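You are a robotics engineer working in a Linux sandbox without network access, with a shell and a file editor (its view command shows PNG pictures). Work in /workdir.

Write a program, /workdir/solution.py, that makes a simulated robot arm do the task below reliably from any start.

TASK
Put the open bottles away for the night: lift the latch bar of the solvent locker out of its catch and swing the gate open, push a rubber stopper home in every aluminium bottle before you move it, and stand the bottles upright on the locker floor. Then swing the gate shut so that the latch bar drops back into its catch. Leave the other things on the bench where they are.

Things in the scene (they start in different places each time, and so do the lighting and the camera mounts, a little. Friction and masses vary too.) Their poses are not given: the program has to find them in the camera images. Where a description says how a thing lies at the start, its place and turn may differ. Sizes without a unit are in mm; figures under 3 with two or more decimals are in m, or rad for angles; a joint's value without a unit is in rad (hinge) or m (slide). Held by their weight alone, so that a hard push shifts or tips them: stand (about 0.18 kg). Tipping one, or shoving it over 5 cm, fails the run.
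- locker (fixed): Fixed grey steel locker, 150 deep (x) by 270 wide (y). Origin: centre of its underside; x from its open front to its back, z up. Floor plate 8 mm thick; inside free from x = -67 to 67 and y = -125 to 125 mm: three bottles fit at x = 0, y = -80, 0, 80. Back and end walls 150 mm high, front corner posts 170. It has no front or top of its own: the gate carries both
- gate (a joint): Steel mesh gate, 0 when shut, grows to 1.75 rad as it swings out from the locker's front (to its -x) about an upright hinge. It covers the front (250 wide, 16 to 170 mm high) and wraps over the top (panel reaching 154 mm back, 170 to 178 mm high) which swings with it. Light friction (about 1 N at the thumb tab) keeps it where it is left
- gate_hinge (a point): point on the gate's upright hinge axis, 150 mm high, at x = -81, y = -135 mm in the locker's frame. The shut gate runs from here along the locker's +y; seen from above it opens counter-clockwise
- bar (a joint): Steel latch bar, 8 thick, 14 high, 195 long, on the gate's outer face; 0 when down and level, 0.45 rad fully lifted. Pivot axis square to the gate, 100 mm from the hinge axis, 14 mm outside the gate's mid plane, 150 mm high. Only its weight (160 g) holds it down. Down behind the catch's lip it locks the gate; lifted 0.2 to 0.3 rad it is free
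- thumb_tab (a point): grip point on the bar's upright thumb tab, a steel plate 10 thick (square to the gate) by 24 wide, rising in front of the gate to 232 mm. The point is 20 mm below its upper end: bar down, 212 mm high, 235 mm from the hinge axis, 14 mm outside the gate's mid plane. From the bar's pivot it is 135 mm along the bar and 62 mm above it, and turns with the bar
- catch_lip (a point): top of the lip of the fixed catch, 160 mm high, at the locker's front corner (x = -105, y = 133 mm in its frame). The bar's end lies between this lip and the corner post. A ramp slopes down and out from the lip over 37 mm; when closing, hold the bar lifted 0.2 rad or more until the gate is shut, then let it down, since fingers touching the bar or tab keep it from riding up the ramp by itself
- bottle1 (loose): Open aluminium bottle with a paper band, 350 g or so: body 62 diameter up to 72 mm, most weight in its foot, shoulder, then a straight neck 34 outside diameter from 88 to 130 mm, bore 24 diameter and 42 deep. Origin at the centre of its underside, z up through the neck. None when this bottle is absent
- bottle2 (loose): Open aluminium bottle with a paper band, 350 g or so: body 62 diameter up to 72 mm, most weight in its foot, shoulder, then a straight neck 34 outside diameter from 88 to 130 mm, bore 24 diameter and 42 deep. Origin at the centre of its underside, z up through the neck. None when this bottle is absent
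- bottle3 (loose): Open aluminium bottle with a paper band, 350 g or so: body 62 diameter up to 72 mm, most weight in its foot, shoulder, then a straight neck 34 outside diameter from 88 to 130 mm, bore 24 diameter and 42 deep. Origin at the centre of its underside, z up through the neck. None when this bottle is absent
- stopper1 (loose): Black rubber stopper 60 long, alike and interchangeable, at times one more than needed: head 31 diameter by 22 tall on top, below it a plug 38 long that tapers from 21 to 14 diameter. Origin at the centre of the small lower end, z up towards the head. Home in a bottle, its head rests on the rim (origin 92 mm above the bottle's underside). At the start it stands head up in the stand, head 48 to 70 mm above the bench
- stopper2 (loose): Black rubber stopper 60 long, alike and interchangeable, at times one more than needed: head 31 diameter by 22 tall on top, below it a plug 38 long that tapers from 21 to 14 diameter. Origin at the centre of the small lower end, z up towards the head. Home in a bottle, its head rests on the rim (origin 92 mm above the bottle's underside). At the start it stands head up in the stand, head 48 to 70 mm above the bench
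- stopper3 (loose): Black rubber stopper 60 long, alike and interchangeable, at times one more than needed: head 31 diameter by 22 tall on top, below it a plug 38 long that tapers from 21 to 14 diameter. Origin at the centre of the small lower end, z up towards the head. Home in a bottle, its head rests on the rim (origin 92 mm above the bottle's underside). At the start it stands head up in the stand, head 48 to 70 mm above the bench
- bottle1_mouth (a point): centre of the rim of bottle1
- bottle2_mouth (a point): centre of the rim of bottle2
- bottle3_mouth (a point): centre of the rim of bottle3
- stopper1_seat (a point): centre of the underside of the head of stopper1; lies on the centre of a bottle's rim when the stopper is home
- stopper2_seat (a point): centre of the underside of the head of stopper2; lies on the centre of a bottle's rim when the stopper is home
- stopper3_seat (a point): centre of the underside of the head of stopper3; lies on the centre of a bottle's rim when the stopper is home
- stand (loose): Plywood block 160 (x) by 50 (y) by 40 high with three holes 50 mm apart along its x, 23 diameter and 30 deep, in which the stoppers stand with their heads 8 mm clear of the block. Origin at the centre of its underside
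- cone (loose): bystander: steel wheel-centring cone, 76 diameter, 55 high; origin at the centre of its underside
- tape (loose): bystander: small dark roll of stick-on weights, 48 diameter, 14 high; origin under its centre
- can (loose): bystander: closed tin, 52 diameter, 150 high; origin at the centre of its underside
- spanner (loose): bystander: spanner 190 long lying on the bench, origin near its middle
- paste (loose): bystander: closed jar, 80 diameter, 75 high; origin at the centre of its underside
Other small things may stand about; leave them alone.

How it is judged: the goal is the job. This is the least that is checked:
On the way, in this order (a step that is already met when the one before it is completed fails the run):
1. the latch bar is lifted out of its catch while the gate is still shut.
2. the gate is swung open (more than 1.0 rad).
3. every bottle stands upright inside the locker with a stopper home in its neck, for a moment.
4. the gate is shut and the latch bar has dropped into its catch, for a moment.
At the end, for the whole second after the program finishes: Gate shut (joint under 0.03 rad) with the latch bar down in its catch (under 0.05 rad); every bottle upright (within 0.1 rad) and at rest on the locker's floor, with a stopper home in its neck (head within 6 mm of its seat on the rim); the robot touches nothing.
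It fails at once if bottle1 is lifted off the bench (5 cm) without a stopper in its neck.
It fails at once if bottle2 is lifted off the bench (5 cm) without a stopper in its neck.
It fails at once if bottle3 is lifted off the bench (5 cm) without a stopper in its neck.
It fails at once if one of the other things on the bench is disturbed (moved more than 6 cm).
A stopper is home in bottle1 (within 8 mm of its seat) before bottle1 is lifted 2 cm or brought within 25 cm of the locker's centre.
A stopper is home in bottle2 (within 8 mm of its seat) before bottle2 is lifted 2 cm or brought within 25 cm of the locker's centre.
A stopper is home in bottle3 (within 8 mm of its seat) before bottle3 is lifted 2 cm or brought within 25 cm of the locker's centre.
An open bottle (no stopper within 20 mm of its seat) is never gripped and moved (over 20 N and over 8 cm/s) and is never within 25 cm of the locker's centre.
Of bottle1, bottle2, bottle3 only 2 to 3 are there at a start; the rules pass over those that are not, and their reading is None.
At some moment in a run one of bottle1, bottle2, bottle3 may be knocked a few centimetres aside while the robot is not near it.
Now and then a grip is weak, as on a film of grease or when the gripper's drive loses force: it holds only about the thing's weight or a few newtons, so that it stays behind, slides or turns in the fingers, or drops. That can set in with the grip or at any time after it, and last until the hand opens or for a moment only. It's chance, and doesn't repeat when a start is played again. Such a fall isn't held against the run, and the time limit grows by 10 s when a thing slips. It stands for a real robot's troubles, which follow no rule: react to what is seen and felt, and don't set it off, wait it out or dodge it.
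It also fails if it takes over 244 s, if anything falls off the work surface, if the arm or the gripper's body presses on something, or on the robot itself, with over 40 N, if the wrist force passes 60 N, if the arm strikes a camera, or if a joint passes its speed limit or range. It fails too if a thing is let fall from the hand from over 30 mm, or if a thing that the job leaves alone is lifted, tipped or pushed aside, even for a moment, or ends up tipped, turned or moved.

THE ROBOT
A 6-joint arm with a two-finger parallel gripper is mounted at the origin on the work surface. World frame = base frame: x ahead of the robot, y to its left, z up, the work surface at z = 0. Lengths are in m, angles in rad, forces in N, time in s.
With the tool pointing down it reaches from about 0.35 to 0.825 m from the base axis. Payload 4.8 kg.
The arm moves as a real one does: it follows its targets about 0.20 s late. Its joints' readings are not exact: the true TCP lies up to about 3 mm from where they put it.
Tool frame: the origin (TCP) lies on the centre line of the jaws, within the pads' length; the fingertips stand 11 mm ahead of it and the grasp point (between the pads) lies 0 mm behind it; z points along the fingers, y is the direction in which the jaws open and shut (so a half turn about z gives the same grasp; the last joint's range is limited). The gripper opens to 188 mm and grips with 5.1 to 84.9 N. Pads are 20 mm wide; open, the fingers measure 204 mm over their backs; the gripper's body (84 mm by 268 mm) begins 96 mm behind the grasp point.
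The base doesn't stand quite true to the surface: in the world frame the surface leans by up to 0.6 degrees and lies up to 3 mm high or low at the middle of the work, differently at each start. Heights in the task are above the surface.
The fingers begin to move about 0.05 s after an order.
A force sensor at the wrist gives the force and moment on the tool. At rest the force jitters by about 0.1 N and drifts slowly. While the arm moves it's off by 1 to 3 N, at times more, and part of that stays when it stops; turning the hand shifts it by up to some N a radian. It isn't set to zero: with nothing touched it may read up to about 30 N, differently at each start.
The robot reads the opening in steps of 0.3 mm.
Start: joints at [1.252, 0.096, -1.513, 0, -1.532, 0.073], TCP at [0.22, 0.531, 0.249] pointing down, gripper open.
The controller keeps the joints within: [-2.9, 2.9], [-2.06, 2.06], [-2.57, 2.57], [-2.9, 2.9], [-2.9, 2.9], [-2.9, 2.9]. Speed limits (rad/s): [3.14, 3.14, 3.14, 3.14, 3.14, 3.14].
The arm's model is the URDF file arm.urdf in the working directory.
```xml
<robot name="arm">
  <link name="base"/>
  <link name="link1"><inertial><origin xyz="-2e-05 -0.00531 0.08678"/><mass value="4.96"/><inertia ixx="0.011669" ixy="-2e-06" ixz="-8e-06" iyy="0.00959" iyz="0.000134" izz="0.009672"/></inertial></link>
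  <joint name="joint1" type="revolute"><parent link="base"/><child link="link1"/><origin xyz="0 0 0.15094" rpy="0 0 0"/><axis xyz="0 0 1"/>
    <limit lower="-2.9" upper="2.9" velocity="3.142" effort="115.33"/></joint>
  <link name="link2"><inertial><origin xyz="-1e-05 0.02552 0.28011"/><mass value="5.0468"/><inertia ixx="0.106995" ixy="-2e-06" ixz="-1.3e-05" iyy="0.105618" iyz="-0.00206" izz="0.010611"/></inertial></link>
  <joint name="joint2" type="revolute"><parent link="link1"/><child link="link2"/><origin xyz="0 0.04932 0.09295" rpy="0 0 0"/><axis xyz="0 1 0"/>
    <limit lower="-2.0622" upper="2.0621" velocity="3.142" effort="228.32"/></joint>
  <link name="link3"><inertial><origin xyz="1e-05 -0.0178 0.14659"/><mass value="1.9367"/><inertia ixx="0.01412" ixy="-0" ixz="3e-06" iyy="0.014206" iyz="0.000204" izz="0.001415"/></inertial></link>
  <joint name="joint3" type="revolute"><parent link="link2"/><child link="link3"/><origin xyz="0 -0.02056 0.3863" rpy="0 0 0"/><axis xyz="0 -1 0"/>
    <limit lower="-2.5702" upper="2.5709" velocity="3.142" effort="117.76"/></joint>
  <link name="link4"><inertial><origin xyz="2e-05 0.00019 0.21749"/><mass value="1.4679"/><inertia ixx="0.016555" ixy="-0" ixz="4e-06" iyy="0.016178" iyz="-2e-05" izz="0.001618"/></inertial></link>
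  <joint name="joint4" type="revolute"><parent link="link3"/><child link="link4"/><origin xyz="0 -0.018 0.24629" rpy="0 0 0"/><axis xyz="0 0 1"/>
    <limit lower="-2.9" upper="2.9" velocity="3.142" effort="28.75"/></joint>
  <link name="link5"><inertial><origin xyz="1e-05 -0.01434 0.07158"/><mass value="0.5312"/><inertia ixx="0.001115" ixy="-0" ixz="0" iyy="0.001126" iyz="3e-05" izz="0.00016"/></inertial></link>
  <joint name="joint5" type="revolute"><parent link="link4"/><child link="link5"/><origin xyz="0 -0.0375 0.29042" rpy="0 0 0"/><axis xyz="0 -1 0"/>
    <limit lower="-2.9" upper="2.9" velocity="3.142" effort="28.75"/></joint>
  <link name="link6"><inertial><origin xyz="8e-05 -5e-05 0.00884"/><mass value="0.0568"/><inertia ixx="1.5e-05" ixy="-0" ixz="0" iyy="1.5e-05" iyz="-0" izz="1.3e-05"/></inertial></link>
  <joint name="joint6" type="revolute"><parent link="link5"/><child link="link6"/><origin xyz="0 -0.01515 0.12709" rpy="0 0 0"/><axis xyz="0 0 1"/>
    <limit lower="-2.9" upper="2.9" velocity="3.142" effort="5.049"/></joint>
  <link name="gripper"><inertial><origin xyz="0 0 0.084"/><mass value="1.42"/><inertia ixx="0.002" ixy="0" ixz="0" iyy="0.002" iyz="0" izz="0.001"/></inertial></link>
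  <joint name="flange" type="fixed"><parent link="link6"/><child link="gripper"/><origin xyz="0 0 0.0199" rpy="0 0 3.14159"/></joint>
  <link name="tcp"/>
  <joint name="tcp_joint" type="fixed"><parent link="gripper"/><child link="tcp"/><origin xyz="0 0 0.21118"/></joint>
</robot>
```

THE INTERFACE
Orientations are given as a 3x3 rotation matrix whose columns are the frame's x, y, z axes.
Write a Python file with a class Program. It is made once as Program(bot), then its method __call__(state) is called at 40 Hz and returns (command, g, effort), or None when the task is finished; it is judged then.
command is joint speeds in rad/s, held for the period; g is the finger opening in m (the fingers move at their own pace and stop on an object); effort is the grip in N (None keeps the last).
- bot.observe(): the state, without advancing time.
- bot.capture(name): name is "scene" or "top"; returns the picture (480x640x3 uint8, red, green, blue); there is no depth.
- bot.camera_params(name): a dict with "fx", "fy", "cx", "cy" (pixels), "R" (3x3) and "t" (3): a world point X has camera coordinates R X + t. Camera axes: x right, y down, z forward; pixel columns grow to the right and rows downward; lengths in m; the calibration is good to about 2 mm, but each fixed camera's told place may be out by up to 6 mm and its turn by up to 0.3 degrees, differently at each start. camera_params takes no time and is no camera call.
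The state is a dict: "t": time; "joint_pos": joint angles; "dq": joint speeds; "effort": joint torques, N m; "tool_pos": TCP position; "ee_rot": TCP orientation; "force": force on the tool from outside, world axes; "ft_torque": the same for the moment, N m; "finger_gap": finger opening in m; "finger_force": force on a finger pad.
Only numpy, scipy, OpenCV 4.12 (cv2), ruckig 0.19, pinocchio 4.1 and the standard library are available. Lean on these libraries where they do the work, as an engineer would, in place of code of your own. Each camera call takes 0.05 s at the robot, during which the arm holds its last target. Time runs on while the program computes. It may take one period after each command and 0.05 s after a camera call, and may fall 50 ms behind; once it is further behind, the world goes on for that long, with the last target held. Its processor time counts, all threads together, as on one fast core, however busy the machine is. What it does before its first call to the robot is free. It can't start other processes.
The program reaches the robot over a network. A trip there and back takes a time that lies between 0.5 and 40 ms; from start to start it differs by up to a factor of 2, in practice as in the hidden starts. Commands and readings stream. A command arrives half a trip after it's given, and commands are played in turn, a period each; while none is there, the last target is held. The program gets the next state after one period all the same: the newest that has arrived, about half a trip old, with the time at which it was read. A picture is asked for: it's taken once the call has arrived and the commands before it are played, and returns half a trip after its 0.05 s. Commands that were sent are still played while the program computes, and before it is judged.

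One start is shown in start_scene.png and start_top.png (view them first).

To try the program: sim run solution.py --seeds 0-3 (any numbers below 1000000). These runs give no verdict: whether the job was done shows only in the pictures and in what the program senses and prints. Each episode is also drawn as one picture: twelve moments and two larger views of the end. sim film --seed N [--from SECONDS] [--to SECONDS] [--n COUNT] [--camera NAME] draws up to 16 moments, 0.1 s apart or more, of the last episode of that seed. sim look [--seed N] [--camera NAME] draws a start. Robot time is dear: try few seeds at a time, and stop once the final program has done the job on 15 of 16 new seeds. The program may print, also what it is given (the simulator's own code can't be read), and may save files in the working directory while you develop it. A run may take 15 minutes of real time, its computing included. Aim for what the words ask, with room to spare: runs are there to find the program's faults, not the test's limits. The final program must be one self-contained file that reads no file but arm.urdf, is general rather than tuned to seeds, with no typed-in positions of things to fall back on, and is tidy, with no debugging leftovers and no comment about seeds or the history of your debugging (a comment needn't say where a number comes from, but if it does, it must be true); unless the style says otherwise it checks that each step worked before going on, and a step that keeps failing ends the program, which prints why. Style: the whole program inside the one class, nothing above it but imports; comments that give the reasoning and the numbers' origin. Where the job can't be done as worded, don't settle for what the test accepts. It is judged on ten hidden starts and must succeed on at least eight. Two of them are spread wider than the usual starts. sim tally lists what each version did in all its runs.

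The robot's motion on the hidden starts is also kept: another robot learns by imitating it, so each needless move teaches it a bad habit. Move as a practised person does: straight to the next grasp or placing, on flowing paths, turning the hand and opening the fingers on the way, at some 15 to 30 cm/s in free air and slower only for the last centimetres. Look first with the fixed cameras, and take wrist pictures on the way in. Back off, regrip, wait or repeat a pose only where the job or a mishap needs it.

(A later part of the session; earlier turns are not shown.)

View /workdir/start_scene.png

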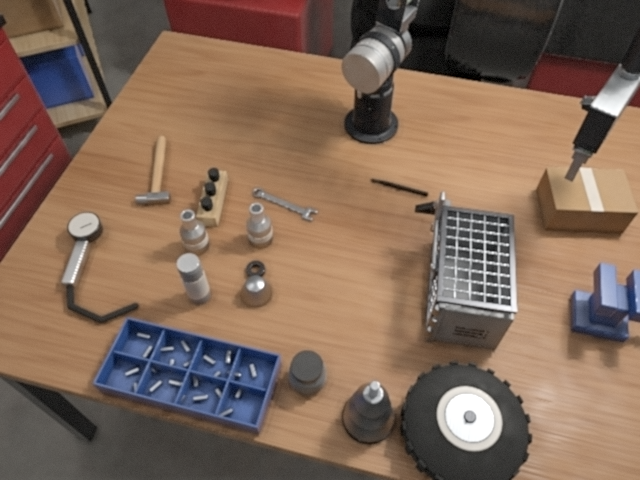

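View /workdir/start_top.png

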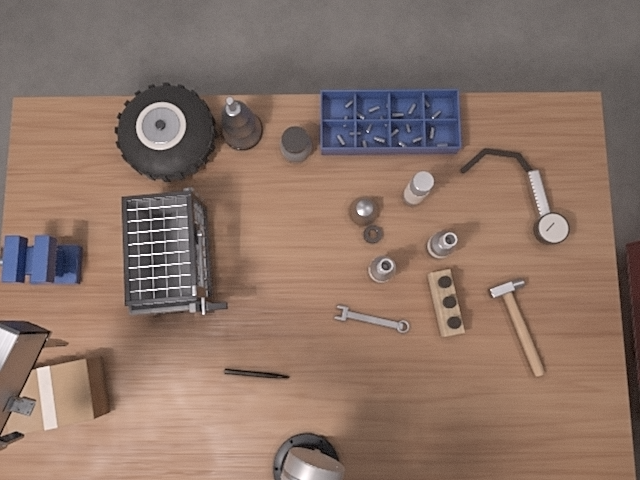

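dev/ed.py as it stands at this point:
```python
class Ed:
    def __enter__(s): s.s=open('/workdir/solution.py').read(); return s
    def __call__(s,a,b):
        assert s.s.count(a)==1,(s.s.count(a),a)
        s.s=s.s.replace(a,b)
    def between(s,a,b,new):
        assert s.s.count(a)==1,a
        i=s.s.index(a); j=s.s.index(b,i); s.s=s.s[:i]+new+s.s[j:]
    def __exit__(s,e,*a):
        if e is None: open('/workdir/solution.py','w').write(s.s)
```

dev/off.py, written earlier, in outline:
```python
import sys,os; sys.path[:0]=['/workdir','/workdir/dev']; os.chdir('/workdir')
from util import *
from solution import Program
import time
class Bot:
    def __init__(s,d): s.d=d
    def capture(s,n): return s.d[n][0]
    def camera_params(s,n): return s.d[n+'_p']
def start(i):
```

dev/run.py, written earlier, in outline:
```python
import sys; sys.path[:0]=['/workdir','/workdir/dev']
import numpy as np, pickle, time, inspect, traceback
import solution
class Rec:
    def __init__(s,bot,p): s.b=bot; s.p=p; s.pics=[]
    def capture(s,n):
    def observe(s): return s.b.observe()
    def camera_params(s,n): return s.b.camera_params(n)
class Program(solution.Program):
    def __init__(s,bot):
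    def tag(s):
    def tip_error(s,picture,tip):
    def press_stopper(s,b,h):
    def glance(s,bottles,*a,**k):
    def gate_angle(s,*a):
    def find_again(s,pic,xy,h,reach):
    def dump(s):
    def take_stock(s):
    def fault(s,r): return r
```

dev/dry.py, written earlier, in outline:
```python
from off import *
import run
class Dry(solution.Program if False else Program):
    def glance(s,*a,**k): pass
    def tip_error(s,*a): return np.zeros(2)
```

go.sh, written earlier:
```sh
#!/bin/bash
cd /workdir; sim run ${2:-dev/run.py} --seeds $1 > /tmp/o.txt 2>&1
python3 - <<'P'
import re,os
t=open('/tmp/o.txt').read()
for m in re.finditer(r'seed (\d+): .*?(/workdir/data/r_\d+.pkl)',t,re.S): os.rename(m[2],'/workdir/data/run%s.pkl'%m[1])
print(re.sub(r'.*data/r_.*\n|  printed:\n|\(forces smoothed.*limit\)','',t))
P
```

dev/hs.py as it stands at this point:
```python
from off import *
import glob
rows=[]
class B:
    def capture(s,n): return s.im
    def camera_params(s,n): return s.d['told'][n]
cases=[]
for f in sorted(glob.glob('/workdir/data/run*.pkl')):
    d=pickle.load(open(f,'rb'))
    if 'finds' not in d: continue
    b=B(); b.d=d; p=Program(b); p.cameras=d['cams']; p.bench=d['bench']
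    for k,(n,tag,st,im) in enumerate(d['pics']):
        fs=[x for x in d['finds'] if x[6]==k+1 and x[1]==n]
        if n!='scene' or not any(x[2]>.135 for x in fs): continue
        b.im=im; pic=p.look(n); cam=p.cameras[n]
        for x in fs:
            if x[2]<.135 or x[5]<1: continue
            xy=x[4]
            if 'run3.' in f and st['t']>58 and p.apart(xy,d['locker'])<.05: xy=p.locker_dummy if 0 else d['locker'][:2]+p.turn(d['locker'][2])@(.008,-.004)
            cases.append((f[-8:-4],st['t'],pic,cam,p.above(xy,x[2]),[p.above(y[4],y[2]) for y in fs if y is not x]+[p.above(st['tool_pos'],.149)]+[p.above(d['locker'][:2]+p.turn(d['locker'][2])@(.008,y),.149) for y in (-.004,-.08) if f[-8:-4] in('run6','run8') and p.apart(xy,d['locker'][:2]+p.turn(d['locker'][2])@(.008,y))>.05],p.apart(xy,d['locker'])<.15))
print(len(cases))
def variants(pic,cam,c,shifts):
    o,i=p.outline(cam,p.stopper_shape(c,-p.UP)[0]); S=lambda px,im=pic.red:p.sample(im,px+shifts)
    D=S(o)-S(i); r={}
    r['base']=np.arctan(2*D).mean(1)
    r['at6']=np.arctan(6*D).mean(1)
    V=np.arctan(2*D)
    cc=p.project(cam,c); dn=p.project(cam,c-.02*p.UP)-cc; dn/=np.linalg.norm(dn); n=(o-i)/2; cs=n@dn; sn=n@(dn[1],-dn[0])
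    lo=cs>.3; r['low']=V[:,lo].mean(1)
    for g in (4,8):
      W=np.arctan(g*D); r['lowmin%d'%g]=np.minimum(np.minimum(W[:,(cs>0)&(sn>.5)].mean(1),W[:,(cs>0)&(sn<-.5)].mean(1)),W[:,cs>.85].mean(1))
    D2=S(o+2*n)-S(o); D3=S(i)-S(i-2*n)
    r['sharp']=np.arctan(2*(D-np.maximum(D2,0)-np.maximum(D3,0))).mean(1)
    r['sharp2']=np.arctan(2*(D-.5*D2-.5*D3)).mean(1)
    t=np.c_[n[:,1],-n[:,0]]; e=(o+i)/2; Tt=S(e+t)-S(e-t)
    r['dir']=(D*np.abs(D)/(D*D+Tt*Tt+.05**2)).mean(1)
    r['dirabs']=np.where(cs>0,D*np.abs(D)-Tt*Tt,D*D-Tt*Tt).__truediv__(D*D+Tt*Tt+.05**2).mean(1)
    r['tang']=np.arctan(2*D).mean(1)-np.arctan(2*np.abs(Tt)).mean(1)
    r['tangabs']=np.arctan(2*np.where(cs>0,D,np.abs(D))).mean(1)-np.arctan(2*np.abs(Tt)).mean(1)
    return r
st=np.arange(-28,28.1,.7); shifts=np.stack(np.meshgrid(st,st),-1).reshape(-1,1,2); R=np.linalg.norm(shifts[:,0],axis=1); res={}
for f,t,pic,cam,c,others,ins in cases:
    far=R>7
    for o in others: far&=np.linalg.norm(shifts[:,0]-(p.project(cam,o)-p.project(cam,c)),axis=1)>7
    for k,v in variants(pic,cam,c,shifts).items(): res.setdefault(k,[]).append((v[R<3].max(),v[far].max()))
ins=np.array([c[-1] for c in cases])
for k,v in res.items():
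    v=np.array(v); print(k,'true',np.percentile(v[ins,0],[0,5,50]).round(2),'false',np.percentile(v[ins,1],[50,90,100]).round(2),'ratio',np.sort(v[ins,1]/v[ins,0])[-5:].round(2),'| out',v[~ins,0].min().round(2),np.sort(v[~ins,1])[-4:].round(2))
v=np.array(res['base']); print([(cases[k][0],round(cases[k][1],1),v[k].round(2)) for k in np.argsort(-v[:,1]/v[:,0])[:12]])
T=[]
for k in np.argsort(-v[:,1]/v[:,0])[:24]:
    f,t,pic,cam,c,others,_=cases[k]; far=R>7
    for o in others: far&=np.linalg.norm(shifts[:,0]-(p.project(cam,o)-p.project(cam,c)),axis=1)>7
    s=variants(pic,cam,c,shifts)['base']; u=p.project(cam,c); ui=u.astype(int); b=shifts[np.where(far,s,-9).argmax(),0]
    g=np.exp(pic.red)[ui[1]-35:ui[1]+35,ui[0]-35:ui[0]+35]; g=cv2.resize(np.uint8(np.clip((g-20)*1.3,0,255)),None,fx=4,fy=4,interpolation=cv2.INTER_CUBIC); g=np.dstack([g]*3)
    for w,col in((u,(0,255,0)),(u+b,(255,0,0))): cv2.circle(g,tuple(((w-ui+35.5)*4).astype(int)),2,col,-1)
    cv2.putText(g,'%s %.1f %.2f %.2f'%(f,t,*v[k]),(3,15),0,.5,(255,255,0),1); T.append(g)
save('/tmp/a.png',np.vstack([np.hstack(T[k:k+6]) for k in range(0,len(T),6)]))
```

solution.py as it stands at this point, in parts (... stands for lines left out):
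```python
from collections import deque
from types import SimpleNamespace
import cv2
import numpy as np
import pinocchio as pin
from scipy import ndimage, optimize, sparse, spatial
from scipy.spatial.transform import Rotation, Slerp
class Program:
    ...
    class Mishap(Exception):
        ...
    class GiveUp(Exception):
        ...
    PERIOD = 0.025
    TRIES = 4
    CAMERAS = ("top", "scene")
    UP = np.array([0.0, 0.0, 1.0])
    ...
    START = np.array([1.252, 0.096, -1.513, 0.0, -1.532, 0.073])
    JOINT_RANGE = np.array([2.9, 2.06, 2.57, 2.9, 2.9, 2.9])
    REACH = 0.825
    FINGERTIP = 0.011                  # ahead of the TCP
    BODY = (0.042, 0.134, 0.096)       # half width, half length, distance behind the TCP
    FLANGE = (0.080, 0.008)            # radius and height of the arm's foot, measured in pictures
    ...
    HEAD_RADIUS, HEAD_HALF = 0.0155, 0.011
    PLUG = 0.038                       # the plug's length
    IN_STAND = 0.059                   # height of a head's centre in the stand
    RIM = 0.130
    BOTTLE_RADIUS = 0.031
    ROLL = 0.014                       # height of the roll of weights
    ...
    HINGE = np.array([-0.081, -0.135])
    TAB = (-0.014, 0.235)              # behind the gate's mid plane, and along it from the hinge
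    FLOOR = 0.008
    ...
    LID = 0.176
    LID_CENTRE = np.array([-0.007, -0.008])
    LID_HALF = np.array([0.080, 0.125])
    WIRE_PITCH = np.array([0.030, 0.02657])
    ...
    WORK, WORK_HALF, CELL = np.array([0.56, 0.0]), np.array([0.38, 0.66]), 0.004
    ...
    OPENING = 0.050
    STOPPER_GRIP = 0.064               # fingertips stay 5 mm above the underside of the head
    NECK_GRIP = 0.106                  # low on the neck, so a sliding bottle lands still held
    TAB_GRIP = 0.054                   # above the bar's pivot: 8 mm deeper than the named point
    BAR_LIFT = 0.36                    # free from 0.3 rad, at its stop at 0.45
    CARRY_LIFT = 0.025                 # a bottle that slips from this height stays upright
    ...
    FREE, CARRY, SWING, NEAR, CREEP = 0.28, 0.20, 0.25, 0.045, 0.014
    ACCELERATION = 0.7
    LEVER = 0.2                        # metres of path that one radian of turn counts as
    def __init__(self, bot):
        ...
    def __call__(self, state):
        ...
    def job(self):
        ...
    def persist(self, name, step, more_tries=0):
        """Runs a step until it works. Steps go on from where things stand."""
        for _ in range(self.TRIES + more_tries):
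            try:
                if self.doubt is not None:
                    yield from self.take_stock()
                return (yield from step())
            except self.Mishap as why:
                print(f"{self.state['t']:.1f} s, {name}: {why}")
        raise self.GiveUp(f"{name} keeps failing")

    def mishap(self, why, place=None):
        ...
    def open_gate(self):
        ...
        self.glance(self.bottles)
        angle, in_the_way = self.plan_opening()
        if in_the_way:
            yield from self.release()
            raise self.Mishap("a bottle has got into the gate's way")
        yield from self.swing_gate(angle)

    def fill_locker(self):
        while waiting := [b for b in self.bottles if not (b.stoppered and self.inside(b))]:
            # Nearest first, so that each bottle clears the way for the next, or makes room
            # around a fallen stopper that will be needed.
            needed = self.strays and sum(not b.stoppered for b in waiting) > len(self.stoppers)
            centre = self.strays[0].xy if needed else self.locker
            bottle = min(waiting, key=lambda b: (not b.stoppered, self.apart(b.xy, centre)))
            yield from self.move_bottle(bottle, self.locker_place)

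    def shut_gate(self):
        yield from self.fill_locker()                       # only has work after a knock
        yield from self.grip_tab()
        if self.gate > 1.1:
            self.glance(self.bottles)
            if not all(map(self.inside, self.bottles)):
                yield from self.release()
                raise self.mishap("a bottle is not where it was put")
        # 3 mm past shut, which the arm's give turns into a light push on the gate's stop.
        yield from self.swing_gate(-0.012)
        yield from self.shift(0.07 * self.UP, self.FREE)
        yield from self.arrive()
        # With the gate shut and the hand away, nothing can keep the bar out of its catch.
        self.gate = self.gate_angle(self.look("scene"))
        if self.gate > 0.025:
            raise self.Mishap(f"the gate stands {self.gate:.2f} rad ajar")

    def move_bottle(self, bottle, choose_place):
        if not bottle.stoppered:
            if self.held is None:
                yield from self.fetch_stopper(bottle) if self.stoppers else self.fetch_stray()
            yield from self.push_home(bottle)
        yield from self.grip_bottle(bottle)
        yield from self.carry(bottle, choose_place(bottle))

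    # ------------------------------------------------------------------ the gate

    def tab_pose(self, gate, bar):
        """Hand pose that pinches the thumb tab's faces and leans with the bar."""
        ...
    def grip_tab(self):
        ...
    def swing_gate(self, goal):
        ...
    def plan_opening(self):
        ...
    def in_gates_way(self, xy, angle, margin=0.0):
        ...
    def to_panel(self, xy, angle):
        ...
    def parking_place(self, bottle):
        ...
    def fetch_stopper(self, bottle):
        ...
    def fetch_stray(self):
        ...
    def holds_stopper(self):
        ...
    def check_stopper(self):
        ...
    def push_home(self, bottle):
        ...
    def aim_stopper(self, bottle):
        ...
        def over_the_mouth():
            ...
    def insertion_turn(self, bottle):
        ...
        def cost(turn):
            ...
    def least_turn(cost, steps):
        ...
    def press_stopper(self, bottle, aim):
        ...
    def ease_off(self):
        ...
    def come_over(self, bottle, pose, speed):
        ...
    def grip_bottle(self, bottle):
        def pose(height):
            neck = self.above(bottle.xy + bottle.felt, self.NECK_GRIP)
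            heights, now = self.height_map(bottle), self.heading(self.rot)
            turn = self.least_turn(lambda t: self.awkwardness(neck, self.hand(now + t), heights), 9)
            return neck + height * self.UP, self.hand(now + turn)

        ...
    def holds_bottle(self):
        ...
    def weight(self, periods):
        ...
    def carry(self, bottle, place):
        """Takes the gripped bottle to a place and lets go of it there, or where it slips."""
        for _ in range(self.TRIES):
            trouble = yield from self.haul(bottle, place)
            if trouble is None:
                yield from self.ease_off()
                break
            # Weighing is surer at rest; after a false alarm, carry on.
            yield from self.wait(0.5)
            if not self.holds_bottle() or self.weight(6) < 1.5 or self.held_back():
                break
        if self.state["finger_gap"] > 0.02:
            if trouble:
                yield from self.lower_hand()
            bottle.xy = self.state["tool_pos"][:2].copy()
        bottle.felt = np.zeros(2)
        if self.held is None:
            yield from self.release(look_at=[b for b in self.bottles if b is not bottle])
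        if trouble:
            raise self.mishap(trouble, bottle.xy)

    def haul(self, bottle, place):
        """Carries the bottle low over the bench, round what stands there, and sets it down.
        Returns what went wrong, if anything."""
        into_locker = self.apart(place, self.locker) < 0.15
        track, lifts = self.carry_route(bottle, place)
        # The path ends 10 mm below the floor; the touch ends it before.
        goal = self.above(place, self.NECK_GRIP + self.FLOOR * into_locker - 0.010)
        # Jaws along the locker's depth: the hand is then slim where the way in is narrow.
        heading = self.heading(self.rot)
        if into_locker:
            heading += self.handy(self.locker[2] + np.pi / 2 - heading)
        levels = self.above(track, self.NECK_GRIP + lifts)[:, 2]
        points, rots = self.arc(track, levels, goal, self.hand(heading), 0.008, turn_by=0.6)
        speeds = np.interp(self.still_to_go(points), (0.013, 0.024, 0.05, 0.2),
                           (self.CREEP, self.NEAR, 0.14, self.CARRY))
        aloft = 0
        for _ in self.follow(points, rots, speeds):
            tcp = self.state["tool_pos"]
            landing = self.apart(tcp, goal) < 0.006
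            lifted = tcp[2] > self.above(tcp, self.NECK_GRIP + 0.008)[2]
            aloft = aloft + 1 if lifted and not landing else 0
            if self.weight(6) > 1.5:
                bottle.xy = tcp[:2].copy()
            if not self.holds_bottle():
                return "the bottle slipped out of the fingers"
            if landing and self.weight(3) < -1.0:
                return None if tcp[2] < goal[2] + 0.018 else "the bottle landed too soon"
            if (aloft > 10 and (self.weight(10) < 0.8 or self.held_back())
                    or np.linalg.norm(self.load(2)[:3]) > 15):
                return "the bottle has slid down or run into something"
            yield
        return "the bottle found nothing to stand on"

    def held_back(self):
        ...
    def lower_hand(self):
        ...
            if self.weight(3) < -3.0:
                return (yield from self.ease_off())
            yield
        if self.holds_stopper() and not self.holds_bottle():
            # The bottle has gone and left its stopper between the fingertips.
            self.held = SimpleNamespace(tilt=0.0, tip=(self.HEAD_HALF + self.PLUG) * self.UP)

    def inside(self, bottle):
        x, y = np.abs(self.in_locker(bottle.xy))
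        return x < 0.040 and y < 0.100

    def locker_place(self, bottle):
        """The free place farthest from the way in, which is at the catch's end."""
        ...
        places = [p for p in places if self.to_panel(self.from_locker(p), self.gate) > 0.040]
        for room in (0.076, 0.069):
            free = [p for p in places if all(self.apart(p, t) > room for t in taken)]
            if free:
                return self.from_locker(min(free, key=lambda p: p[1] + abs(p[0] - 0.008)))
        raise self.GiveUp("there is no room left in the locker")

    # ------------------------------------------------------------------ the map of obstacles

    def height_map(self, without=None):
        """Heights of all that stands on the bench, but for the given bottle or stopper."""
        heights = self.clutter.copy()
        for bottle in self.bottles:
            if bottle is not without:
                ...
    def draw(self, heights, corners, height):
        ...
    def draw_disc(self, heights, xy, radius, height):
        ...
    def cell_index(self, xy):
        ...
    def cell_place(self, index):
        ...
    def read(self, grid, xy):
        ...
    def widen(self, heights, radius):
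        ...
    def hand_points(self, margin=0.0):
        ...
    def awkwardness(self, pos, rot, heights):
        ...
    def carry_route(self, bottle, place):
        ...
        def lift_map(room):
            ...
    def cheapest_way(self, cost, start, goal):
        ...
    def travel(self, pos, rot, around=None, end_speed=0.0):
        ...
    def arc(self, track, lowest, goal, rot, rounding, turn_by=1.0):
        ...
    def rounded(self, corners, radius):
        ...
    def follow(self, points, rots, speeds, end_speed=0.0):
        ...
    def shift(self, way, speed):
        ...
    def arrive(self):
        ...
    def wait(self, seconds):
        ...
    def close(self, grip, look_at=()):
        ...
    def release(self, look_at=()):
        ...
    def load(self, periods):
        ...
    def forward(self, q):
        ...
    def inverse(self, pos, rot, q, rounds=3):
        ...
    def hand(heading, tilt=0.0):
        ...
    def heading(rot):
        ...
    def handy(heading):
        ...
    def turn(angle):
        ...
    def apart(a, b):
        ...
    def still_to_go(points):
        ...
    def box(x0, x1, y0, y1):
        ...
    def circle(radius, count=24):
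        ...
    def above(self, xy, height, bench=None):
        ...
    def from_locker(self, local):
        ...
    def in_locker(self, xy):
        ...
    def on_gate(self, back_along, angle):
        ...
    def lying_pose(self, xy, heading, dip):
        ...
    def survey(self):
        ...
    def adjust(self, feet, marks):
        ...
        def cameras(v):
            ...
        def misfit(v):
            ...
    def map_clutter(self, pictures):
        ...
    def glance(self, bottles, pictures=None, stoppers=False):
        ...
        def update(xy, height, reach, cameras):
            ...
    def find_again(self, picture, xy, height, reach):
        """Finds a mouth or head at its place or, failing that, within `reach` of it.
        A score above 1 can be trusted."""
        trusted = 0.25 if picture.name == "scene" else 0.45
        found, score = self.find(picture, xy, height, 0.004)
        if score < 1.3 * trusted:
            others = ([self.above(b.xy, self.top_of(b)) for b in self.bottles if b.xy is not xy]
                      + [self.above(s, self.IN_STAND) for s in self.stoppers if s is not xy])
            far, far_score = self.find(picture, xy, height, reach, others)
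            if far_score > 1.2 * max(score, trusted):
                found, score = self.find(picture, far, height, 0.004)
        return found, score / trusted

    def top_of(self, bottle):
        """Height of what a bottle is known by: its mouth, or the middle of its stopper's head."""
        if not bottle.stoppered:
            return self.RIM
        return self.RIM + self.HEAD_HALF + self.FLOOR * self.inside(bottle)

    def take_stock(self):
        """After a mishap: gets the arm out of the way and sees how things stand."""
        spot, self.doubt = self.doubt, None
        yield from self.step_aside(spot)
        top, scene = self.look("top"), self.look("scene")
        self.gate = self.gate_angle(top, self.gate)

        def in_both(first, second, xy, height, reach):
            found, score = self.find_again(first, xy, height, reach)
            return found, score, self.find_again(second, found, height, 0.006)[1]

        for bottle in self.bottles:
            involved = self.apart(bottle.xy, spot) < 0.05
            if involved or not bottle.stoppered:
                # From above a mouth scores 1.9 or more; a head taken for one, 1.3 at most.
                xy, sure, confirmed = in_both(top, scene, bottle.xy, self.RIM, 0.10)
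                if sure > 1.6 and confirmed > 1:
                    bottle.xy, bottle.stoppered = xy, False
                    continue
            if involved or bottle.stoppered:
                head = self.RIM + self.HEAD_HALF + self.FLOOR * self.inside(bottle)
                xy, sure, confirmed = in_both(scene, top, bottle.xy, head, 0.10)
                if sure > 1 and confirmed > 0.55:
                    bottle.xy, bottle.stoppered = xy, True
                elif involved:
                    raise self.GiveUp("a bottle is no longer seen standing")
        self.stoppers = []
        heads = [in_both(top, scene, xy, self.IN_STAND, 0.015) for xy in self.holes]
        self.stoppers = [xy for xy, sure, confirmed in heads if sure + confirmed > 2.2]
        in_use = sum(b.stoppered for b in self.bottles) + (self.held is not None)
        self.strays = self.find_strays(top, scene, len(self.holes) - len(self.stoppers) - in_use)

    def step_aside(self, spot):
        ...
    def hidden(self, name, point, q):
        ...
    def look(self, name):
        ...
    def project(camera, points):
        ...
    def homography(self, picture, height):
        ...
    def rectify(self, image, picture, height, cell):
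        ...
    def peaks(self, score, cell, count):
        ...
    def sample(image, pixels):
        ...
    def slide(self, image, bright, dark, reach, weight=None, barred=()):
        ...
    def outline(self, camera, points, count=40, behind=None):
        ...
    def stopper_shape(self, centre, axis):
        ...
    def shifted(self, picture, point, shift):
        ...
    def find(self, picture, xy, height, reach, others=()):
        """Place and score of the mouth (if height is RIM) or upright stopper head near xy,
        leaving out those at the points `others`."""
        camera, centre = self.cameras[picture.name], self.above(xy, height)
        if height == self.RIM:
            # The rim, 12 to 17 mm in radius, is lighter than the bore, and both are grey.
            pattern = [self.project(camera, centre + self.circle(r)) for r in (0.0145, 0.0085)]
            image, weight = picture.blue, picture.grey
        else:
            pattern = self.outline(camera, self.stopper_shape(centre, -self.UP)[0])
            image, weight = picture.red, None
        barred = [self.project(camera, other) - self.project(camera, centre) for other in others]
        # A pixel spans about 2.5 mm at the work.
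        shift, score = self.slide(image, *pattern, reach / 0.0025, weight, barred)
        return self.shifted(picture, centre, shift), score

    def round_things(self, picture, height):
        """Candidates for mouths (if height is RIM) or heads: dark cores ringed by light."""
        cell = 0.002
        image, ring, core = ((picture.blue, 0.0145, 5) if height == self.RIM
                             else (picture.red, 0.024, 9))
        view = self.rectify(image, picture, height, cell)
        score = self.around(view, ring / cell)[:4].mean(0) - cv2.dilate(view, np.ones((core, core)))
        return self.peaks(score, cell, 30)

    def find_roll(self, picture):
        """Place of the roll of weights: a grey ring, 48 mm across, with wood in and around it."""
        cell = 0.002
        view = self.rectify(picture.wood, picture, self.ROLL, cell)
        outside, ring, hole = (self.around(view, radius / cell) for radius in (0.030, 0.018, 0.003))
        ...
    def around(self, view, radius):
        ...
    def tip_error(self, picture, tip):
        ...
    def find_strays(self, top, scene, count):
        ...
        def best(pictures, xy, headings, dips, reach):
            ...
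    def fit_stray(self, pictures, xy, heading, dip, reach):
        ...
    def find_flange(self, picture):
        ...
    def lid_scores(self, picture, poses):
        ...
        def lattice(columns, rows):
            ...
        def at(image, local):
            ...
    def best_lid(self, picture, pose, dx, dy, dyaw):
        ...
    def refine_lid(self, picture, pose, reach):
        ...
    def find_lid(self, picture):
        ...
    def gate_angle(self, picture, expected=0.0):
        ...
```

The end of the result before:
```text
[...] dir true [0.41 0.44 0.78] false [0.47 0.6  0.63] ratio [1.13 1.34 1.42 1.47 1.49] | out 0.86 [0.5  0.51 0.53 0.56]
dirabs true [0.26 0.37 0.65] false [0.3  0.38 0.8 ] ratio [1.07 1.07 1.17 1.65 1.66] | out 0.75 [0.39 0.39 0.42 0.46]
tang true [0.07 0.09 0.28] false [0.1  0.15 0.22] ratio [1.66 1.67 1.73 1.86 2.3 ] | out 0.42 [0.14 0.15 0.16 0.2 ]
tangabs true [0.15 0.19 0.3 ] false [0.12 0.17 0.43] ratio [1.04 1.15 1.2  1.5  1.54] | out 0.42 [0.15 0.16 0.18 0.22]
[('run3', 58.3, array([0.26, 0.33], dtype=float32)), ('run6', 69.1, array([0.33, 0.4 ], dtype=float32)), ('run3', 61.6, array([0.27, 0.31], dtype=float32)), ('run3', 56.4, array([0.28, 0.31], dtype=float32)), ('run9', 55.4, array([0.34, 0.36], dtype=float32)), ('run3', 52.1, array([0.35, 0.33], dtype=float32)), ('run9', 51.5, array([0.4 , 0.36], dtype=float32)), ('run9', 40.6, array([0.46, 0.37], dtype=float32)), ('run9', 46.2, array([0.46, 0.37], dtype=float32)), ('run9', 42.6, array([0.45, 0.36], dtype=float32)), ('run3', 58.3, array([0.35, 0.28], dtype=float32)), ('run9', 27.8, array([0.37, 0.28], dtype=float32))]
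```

```bash
cd /workdir/dev && python3 - <<'E'
s=open('hs.py').read()
a=s.index("    for g in (4,8)"); b=s.index("    return r\n")
s=s[:a]+'''    r['mix']=(r['base']+r['low'])/2
    for th in (-.3,0.): r['low%g'%th]=V[:,cs>th].mean(1)
    r['low_3']=np.arctan(3*D)[:,cs>0].mean(1)
'''+s[b:]
s=s.replace("res.setdefault(k,[]).append((v[R<3].max(),v[far].max()))","res.setdefault(k,[]).append((v[R<3].max(),v[far].max(),*shifts[np.where(R<3,v,-9).argmax(),0]))").replace("np.sort(v[~ins,1])[-4:].round(2))","np.sort(v[~ins,1])[-4:].round(2),'shift',v[:,2:].mean(0).round(2),v[:,2:].std(0).round(2))").replace("res['base']","res['low0']").replace("shifts)['base']","shifts)['low0']").replace("*v[k])","*v[k,:2])").replace("[:24]","[:12]")
open('hs.py','w').write(s)
E
python3 hs.py
```

View /tmp/a.png

```text
90
base true [0.26 0.34 0.42] false [0.25 0.33 0.4 ] ratio [1.08 1.12 1.18 1.24 1.28] | out 0.54 [0.28 0.29 0.31 0.4 ] shift [0.01 0.01] [0.07 0.07]
at6 true [0.49 0.59 0.85] false [0.53 0.68 0.75] ratio [1.13 1.23 1.34 1.39 1.45] | out 1.0 [0.55 0.56 0.58 0.71] shift [-0.19  0.16] [0.34 0.38]
low true [0.54 0.63 0.73] false [0.47 0.56 0.93] ratio [0.88 0.88 0.92 0.93 1.05] | out 0.75 [0.51 0.52 0.6  0.86] shift [ 0.17 -0.58] [0.41 0.46]
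mix true [0.43 0.51 0.56] false [0.33 0.41 0.57] ratio [0.78 0.78 0.8  0.91 0.95] | out 0.67 [0.29 0.31 0.44 0.61] shift [ 0.02 -0.46] [0.21 0.36]
low-0.3 true [0.41 0.46 0.56] false [0.29 0.4  0.49] ratio [0.78 0.79 0.84 0.95 0.95] | out 0.67 [0.25 0.27 0.39 0.53] shift [ 0.08 -0.48] [0.32 0.43]
low0 true [0.45 0.52 0.6 ] false [0.32 0.43 0.62] ratio [0.74 0.77 0.78 0.87 0.97] | out 0.7 [0.27 0.27 0.44 0.57] shift [ 0.11 -0.51] [0.36 0.4 ]
low_3 true [0.61 0.67 0.78] false [0.45 0.58 0.75] ratio [0.77 0.78 0.79 0.88 0.96] | out 0.89 [0.39 0.39 0.57 0.74] shift [ 0.04 -0.54] [0.38 0.46]
[('run9', 55.4, array([ 0.58,  0.56, -0.  , -0.7 ])), ('run3', 52.1, array([ 0.6 ,  0.52, -0.  , -0.7 ])), ('run9', 40.6, array([ 0.8 ,  0.62, -0.  , -0.  ])), ('run6', 23.9, array([ 0.74,  0.57, -0.  , -1.4 ])), ('run9', 46.2, array([ 0.8 ,  0.62, -0.  , -0.  ])), ('un36', 37.4, array([ 0.57,  0.43, -0.  , -0.7 ])), ('un36', 53.1, array([ 0.56,  0.4 , -0.  , -0.7 ])), ('run3', 58.3, array([ 0.6 ,  0.43, -0.  , -0.7 ])), ('run3', 58.3, array([ 0.51,  0.37, -0.7 ,  0.7 ])), ('run3', 61.6, array([ 0.6 ,  0.43, -0.  , -0.7 ])), ('run3', 56.4, array([ 0.61,  0.43, -0.  , -0.7 ])), ('run8', 62.7, array([ 0.63,  0.43, -0.  , -0.7 ]))]
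```

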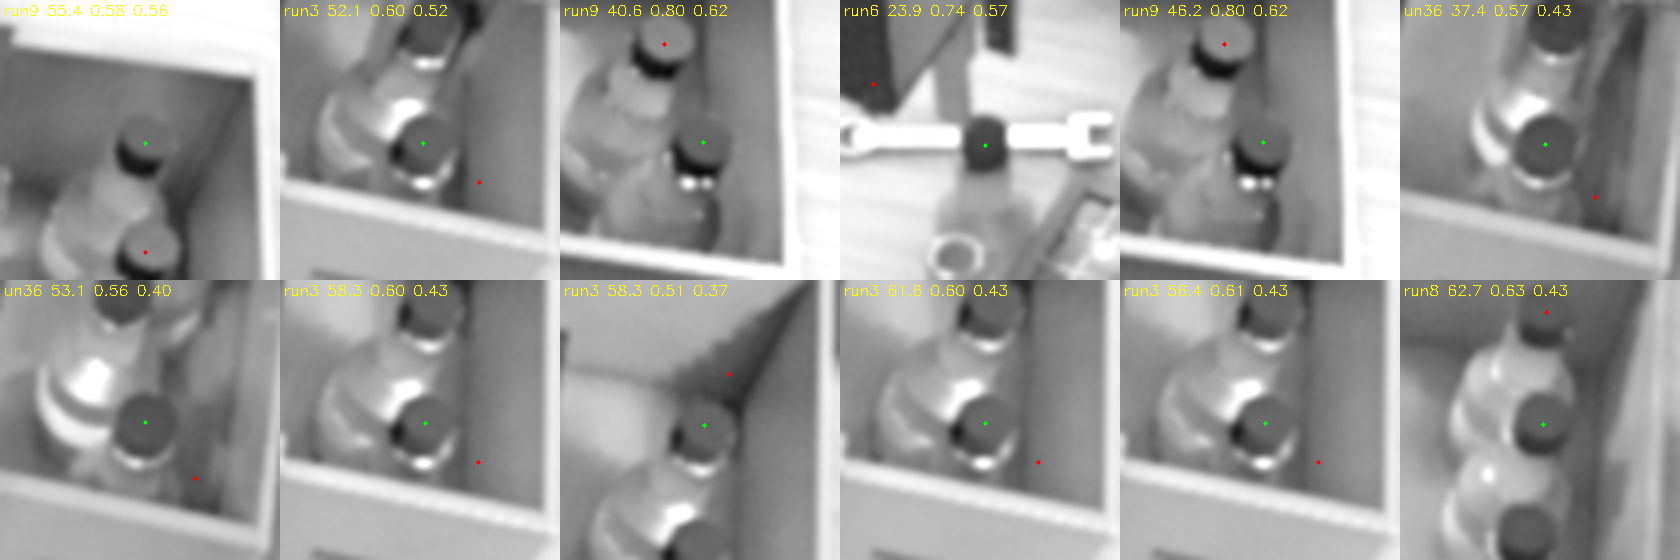

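```bash
cd /workdir/dev && python3 - <<'E'
from ed import Ed
with Ed() as rep:
    rep('''            pattern = self.outline(camera, self.stopper_shape(centre, -self.UP)[0])
            image, weight = picture.red, None
''','''            pattern = np.array(self.outline(camera, self.stopper_shape(centre, -self.UP)[0]))
            image, weight = picture.red, None
            if height > self.RIM and picture.name == "scene":
                # A head's top may show against deep shade; its foot has the light neck below.
                pattern = pattern[:, pattern[0, :, 1] > self.project(camera, centre)[1] - 2]
''')
    rep('''        trusted = 0.25 if picture.name == "scene" else 0.45
''','''        # About three quarters of the lowest score that the real thing got in pictures.
        trusted = 0.45 if picture.name == "top" else 0.32 if height > self.RIM else 0.25
''')
    rep('''                if self.doubt is not None:
                    yield from self.take_stock()
                return''','''                if self.doubt is not None:
                    yield from self.take_stock()
                if self.held is not None:
                    # Every step needs the hand free: the nearest open bottle gets the stopper.
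                    yield from self.push_home(min(
                        self.bottles, key=lambda b: (b.stoppered, self.apart(b.xy, self.pos))))
                return''')
    rep.between('    def fill_locker(self):','    def shut_gate','''    def fill_locker(self):
        while waiting := [b for b in self.bottles if not self.stowed(b)]:
            # Nearest first, so that each bottle clears the way for the next, or makes room
            # around a fallen stopper that will be needed.
            needed = self.strays and sum(not b.stoppered for b in waiting) > len(self.stoppers)
            centre = self.strays[0].xy if needed else self.locker
            bottle = min(waiting, key=lambda b: (not b.stoppered, self.apart(b.xy, centre)))
            if self.locker_place(bottle) is None:
                bottle = self.out_of_line()
            yield from self.move_bottle(bottle, self.locker_place)

''')
    rep('if not all(map(self.inside, self.bottles)):','if not all(map(self.stowed, self.bottles)):')
    rep('''            if self.held is None:
                yield from self.fetch_stopper(bottle) if self.stoppers else self.fetch_stray()
            yield from self.push_home(bottle)
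        yield from self.grip_bottle(bottle)
        yield from self.carry(bottle, choose_place(bottle))
''','''            yield from self.fetch_stopper(bottle) if self.stoppers else self.fetch_stray()
            yield from self.push_home(bottle)
        yield from self.grip_bottle(bottle)
        place = choose_place(bottle)
        if place is None:
            yield from self.release()
            raise self.Mishap("the bottle's place has been taken")
        yield from self.carry(bottle, place)
''')
    rep.between('    def inside(self, bottle):','    # ------------------------------------------------------------------ the map','''    def stowed(self, bottle):
        x, y = np.abs(self.in_locker(bottle.xy))
        return bottle.stoppered and x < 0.040 and y < 0.100

    def floor(self, xy):
        """Height of what a bottle stands on at a place: the bench or the locker's floor."""
        return self.FLOOR * np.all(np.abs(self.in_locker(xy)) < (0.075, 0.135))

    def locker_place(self, bottle):
        """The free place farthest from the way in, which is at the catch's end. None if
        that leaves no room for the bottles still to come."""
        others = [b for b in self.bottles if b is not bottle]
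        count = 1 if self.stowed(bottle) else 1 + sum(not self.stowed(b) for b in others)
        # The row stands 8 mm back, away from the corner of the open top panel.
        first = -0.078 if len(self.bottles) > 2 else -0.020
        grid = [(x, y) for y in np.arange(first, 0.082, 0.002)
                for x in (0.008, 0.018, 0.028, -0.010, -0.022)]
        places = self.from_locker(sorted(grid, key=lambda p: p[1] + abs(p[0] - 0.008)))
        places = places[[self.to_panel(p, self.gate) > 0.040 for p in places]]
        for room in (0.076, 0.069):                         # 14 mm between bottles, or else 7
            taken = [b.xy for b in others]
            for place in places:
                if self.apart(taken, place).min() > room:
                    taken.append(place)
            if len(taken) >= len(others) + count:
                return taken[len(others)]
        return None

    def out_of_line(self):
        """The bottle in the locker that has been knocked into the room of the others."""
        for bottle in sorted(filter(self.stowed, self.bottles),
                             key=lambda b: self.in_locker(b.xy)[1]):
            place = self.locker_place(bottle)
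            if place is not None and self.apart(place, bottle.xy) > 0.010:
                return bottle
        raise self.GiveUp("there is no room left in the locker")

''')
    rep('self.HEAD_HALF + self.FLOOR * self.inside(bottle)\n\n','self.HEAD_HALF + self.floor(bottle.xy)\n\n')
    rep('self.HEAD_HALF + self.FLOOR * self.inside(bottle)','self.HEAD_HALF + self.floor(bottle.xy)')
    rep('neck = self.above(bottle.xy + bottle.felt, self.NECK_GRIP)','neck = self.above(bottle.xy + bottle.felt, self.NECK_GRIP + self.floor(bottle.xy))')
    rep('''        into_locker = self.apart(place, self.locker) < 0.15
''','')
    rep('self.NECK_GRIP + self.FLOOR * into_locker - 0.010','self.NECK_GRIP + self.floor(place) - 0.010')
    rep('        if into_locker:','        if self.floor(place):')
    rep('self.above(tcp, self.NECK_GRIP + 0.008)[2]','self.above(tcp, self.NECK_GRIP + self.floor(tcp) + 0.008)[2]')
    rep('''        self.stoppers = []
        heads = [in_both''','''        self.stoppers = []                                  # so that none bars its own hole
        heads = [in_both''')
E
grep -n "inside" ../solution.py; python3 dry.py 3 36 1
cat > hs2.py <<'E'
from off import *
import glob
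class B:
    def capture(s,n): return s.im
    def camera_params(s,n): return s.d['told'][n]
R=[]
for f in sorted(glob.glob('/workdir/data/run*.pkl')):
    d=pickle.load(open(f,'rb'))
    if 'finds' not in d: continue
    b=B(); b.d=d; p=Program(b); p.cameras=d['cams']; p.bench=d['bench']
    for k,(n,tag,st,im) in enumerate(d['pics']):
        for x in d['finds']:
            if x[6]==k+1 and x[1]==n=='scene' and x[2]>.135:
                b.im=im; xy,s=p.find_again(p.look(n),x[3],x[2],.07); R.append((*(xy-x[3])*1000,s,*(x[4]-x[3])*1000))
                if np.hypot(*R[-1][:2])>5 or s<1.3: print(f[-9:],round(x[0],1),np.round(R[-1],1))
R=np.array(R); R=R[np.hypot(R[:,0],R[:,1])<8]; print(R.mean(0).round(1),R.std(0).round(1))
E
python3 hs2.py
```

```text
12:    """Opens the locker, stoppers each bottle and stands it inside, and latches the gate.
1185:        """Pixels just outside and just inside the outline of a convex body, but for the part
Done: 3 bottles are stoppered and locked away.
3 T 54.65 vmax [0.59 0.5  0.85 0.34 0.52 1.26] qmax [1.25 0.52 2.23 0.2  1.84 1.31] err 0.0
Done: 3 bottles are stoppered and locked away.
36 T 53.95 vmax [0.53 0.56 0.64 0.31 0.58 1.24] qmax [1.25 0.5  2.13 0.13 1.86 1.5 ] err 0.0
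Done: 2 bottles are stoppered and locked away.
1 T 41.275 vmax [0.66 0.53 0.61 0.31 0.57 1.23] qmax [1.25 0.56 2.29 0.17 1.86 1.38] err 0.0
[('grip_tab.travel', 1.5), ('fetch_stopper.travel', 0.14), ('fetch_stopper.travel', 0.1)]
run12.pkl 28.0 [-6.3 -2.7  2.4 -3.5 -1.5]
run12.pkl 31.7 [-4.7 -2.2  2.5 -3.2 -1.1]
/run3.pkl 22.2 [ 35.5 -58.3   2.4  37.6 -58. ]
/run3.pkl 43.7 [-14.  -56.    2.3 -11.  -54.7]
/run3.pkl 61.5 [ 39.7 -12.4   1.5  -0.7   0.6]
run36.pkl 53.0 [ -4.  -23.    1.8  -0.7 -22.8]
run41.pkl 17.3 [-6.  -3.2  2.2 -3.5 -2.5]
/run6.pkl 23.1 [ 1.1 13.4  2.3  5.2 14.6]
/run6.pkl 37.1 [-20.2 -84.6   2.5  -6.3  -3.6]
/run6.pkl 37.1 [-5.2 -5.9  0.4 -5.2 -5.9]
/run9.pkl 40.4 [-23.7  21.    2.4 -23.6  20.6]
/run9.pkl 42.5 [-5.   2.8  1.7 -6.4  3.2]
/run9.pkl 51.4 [-5.4  3.2  1.8 -5.7  3.4]
[-1.8 -0.6  1.9 -0.8 -0.3] [1.8 1.5 0.3 4.7 1.9]
```

```bash
cd /workdir/dev && python3 - <<'E'
from ed import Ed
with Ed() as rep:
    rep.between('''        if height == self.RIM:
            # The rim, 12''','    def round_things','''        barred = [self.project(camera, other) - self.project(camera, centre) for other in others]
        reach /= 0.0025                                     # about what a pixel spans at the work
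        if height == self.RIM:
            # The rim, 12 to 17 mm in radius, is lighter than the bore, and both are grey.
            pattern = [self.project(camera, centre + self.circle(r)) for r in (0.0145, 0.0085)]
            shift, score = self.slide(picture.blue, *pattern, reach, picture.grey, barred)
            return self.shifted(picture, centre, shift), score
        pattern = np.array(self.outline(camera, self.stopper_shape(centre, -self.UP)[0]))
        if height < self.RIM or picture.name == "top":
            shift, score = self.slide(picture.red, *pattern, reach, barred=barred)
        else:
            # In the locker a head's top may show against deep shade, but its foot has the
            # light neck below it. The foot finds it, and the whole outline places it.
            foot = pattern[:, pattern[0, :, 1] > self.project(camera, centre)[1] - 2]
            shift, score = self.slide(picture.red, *foot, reach, barred=barred)
            shift = shift + self.slide(picture.red, *(pattern + shift), 0.5)[0]
        return self.shifted(picture, centre, shift), score

''')
E
python3 hs2.py; ./go.sh 3 dev/fault.py
```

```text
/run3.pkl 22.2 [ 37.6 -58.    2.4  37.6 -58. ]
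/run3.pkl 43.7 [-11.  -54.7   2.3 -11.  -54.7]
/run3.pkl 61.5 [38.  -9.9  1.5 -0.7  0.6]
run36.pkl 53.0 [ -0.9 -22.9   1.8  -0.7 -22.8]
/run6.pkl 23.1 [ 4.3 14.4  2.3  5.2 14.6]
/run6.pkl 37.1 [-17.1 -82.8   2.5  -6.3  -3.6]
/run6.pkl 37.1 [-8.9 -5.3  0.4 -5.2 -5.9]
/run9.pkl 40.4 [-23.6  20.6   2.4 -23.6  20.6]
/run9.pkl 42.5 [-6.4  3.2  1.7 -6.4  3.2]
/run9.pkl 51.4 [-5.7  3.4  1.8 -5.7  3.4]
[-0.3 -0.3  1.9 -0.7 -0.2] [1.7 1.4 0.3 4.7 1.9]
seed 3: ran (84.02 s, 0.91 s of it while the program computed)
  peaks : {'wrist_N': 14.26, 'joint_speed': 0.41}
      12.1 tip err [0. 0.]
      14.5 depth 37.7 
      17.2 INJECT ['haul', 1, 1.6, 0.6, 1]
    19.7 s, filling the locker: the bottle has slid down or run into something
      gate seen 1.499 reckoned 1.490
      stock [(array([0.3898, 0.0029]), True), (array([ 0.4124, -0.2342]), False), (array([ 0.6448, -0.3148]), False)] 2 []
      34.3 moved [ 0.  0. 56.]
      36.0 tip err [0. 0.]
      38.4 depth 37.8 
      39.9 INJECT ['haul', 3, 0.3, 0.8, 1]
    41.6 s, filling the locker: the bottle slipped out of the fingers
      gate seen 1.499 reckoned 1.499
      stock [(array([0.5215, 0.4017]), True), (array([ 0.4029, -0.2306]), True), (array([ 0.6274, -0.262 ]), False)] 1 []
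      58.3 tip err [0. 0.]
      60.7 depth 37.0 
      73.1 INJECT ['swing_gate', 2, 1.4, 0.5, 1]
    74.1 s, shutting the gate: the tab slipped out of the fingers
      gate seen 0.452 reckoned 0.317
      stock [(array([0.5216, 0.4007]), True), (array([0.4538, 0.4013]), True), (array([0.3716, 0.3984]), True)] 0 []
      gate seen 0.000 reckoned 0.000
    Done: 3 bottles are stoppered and locked away.
      locker felt [0. 0. 0.] in [array([  8., -78.]), array([ 10., -10.]), array([ 9., 72.])]
seed 3 drawn, picture: /workdir/pics/film_85_3.png
1 run
```

```bash
cd /workdir/dev && cat > odd.py <<'E'
import sys; sys.path[:0]=['/workdir','/workdir/dev']
import run,numpy as np
class Odd:
    n=0
    def plan_opening(s): return 1.1,[]
    def carry(s,b,place):
        s.n+=1
        if s.n==1: place=s.from_locker((0.02,-0.035))
        print('  carry to',(s.in_locker(place)*1000).round(),'lift',s.carry_route(b,place)[1].max().round(3))
        yield from super().carry(b,place)
class Program(Odd,run.Program): pass
E
python3 - <<'E'
from dry import *
from odd import Odd
class D(Odd,Dry): pass
dry(13,D)
E
```

```text
  carry to [ 20. -35.] lift 0.193
  carry to [  8. -78.] lift 0.025
  carry to [28. 16.] lift 0.247
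  carry to [-22.  74.] lift 0.193
Done: 3 bottles are stoppered and locked away.
13 T 61.75 vmax [0.57 0.53 0.61 0.32 0.56 1.25] qmax [1.25 0.48 2.07 0.18 1.86 0.94] err 0.0
```

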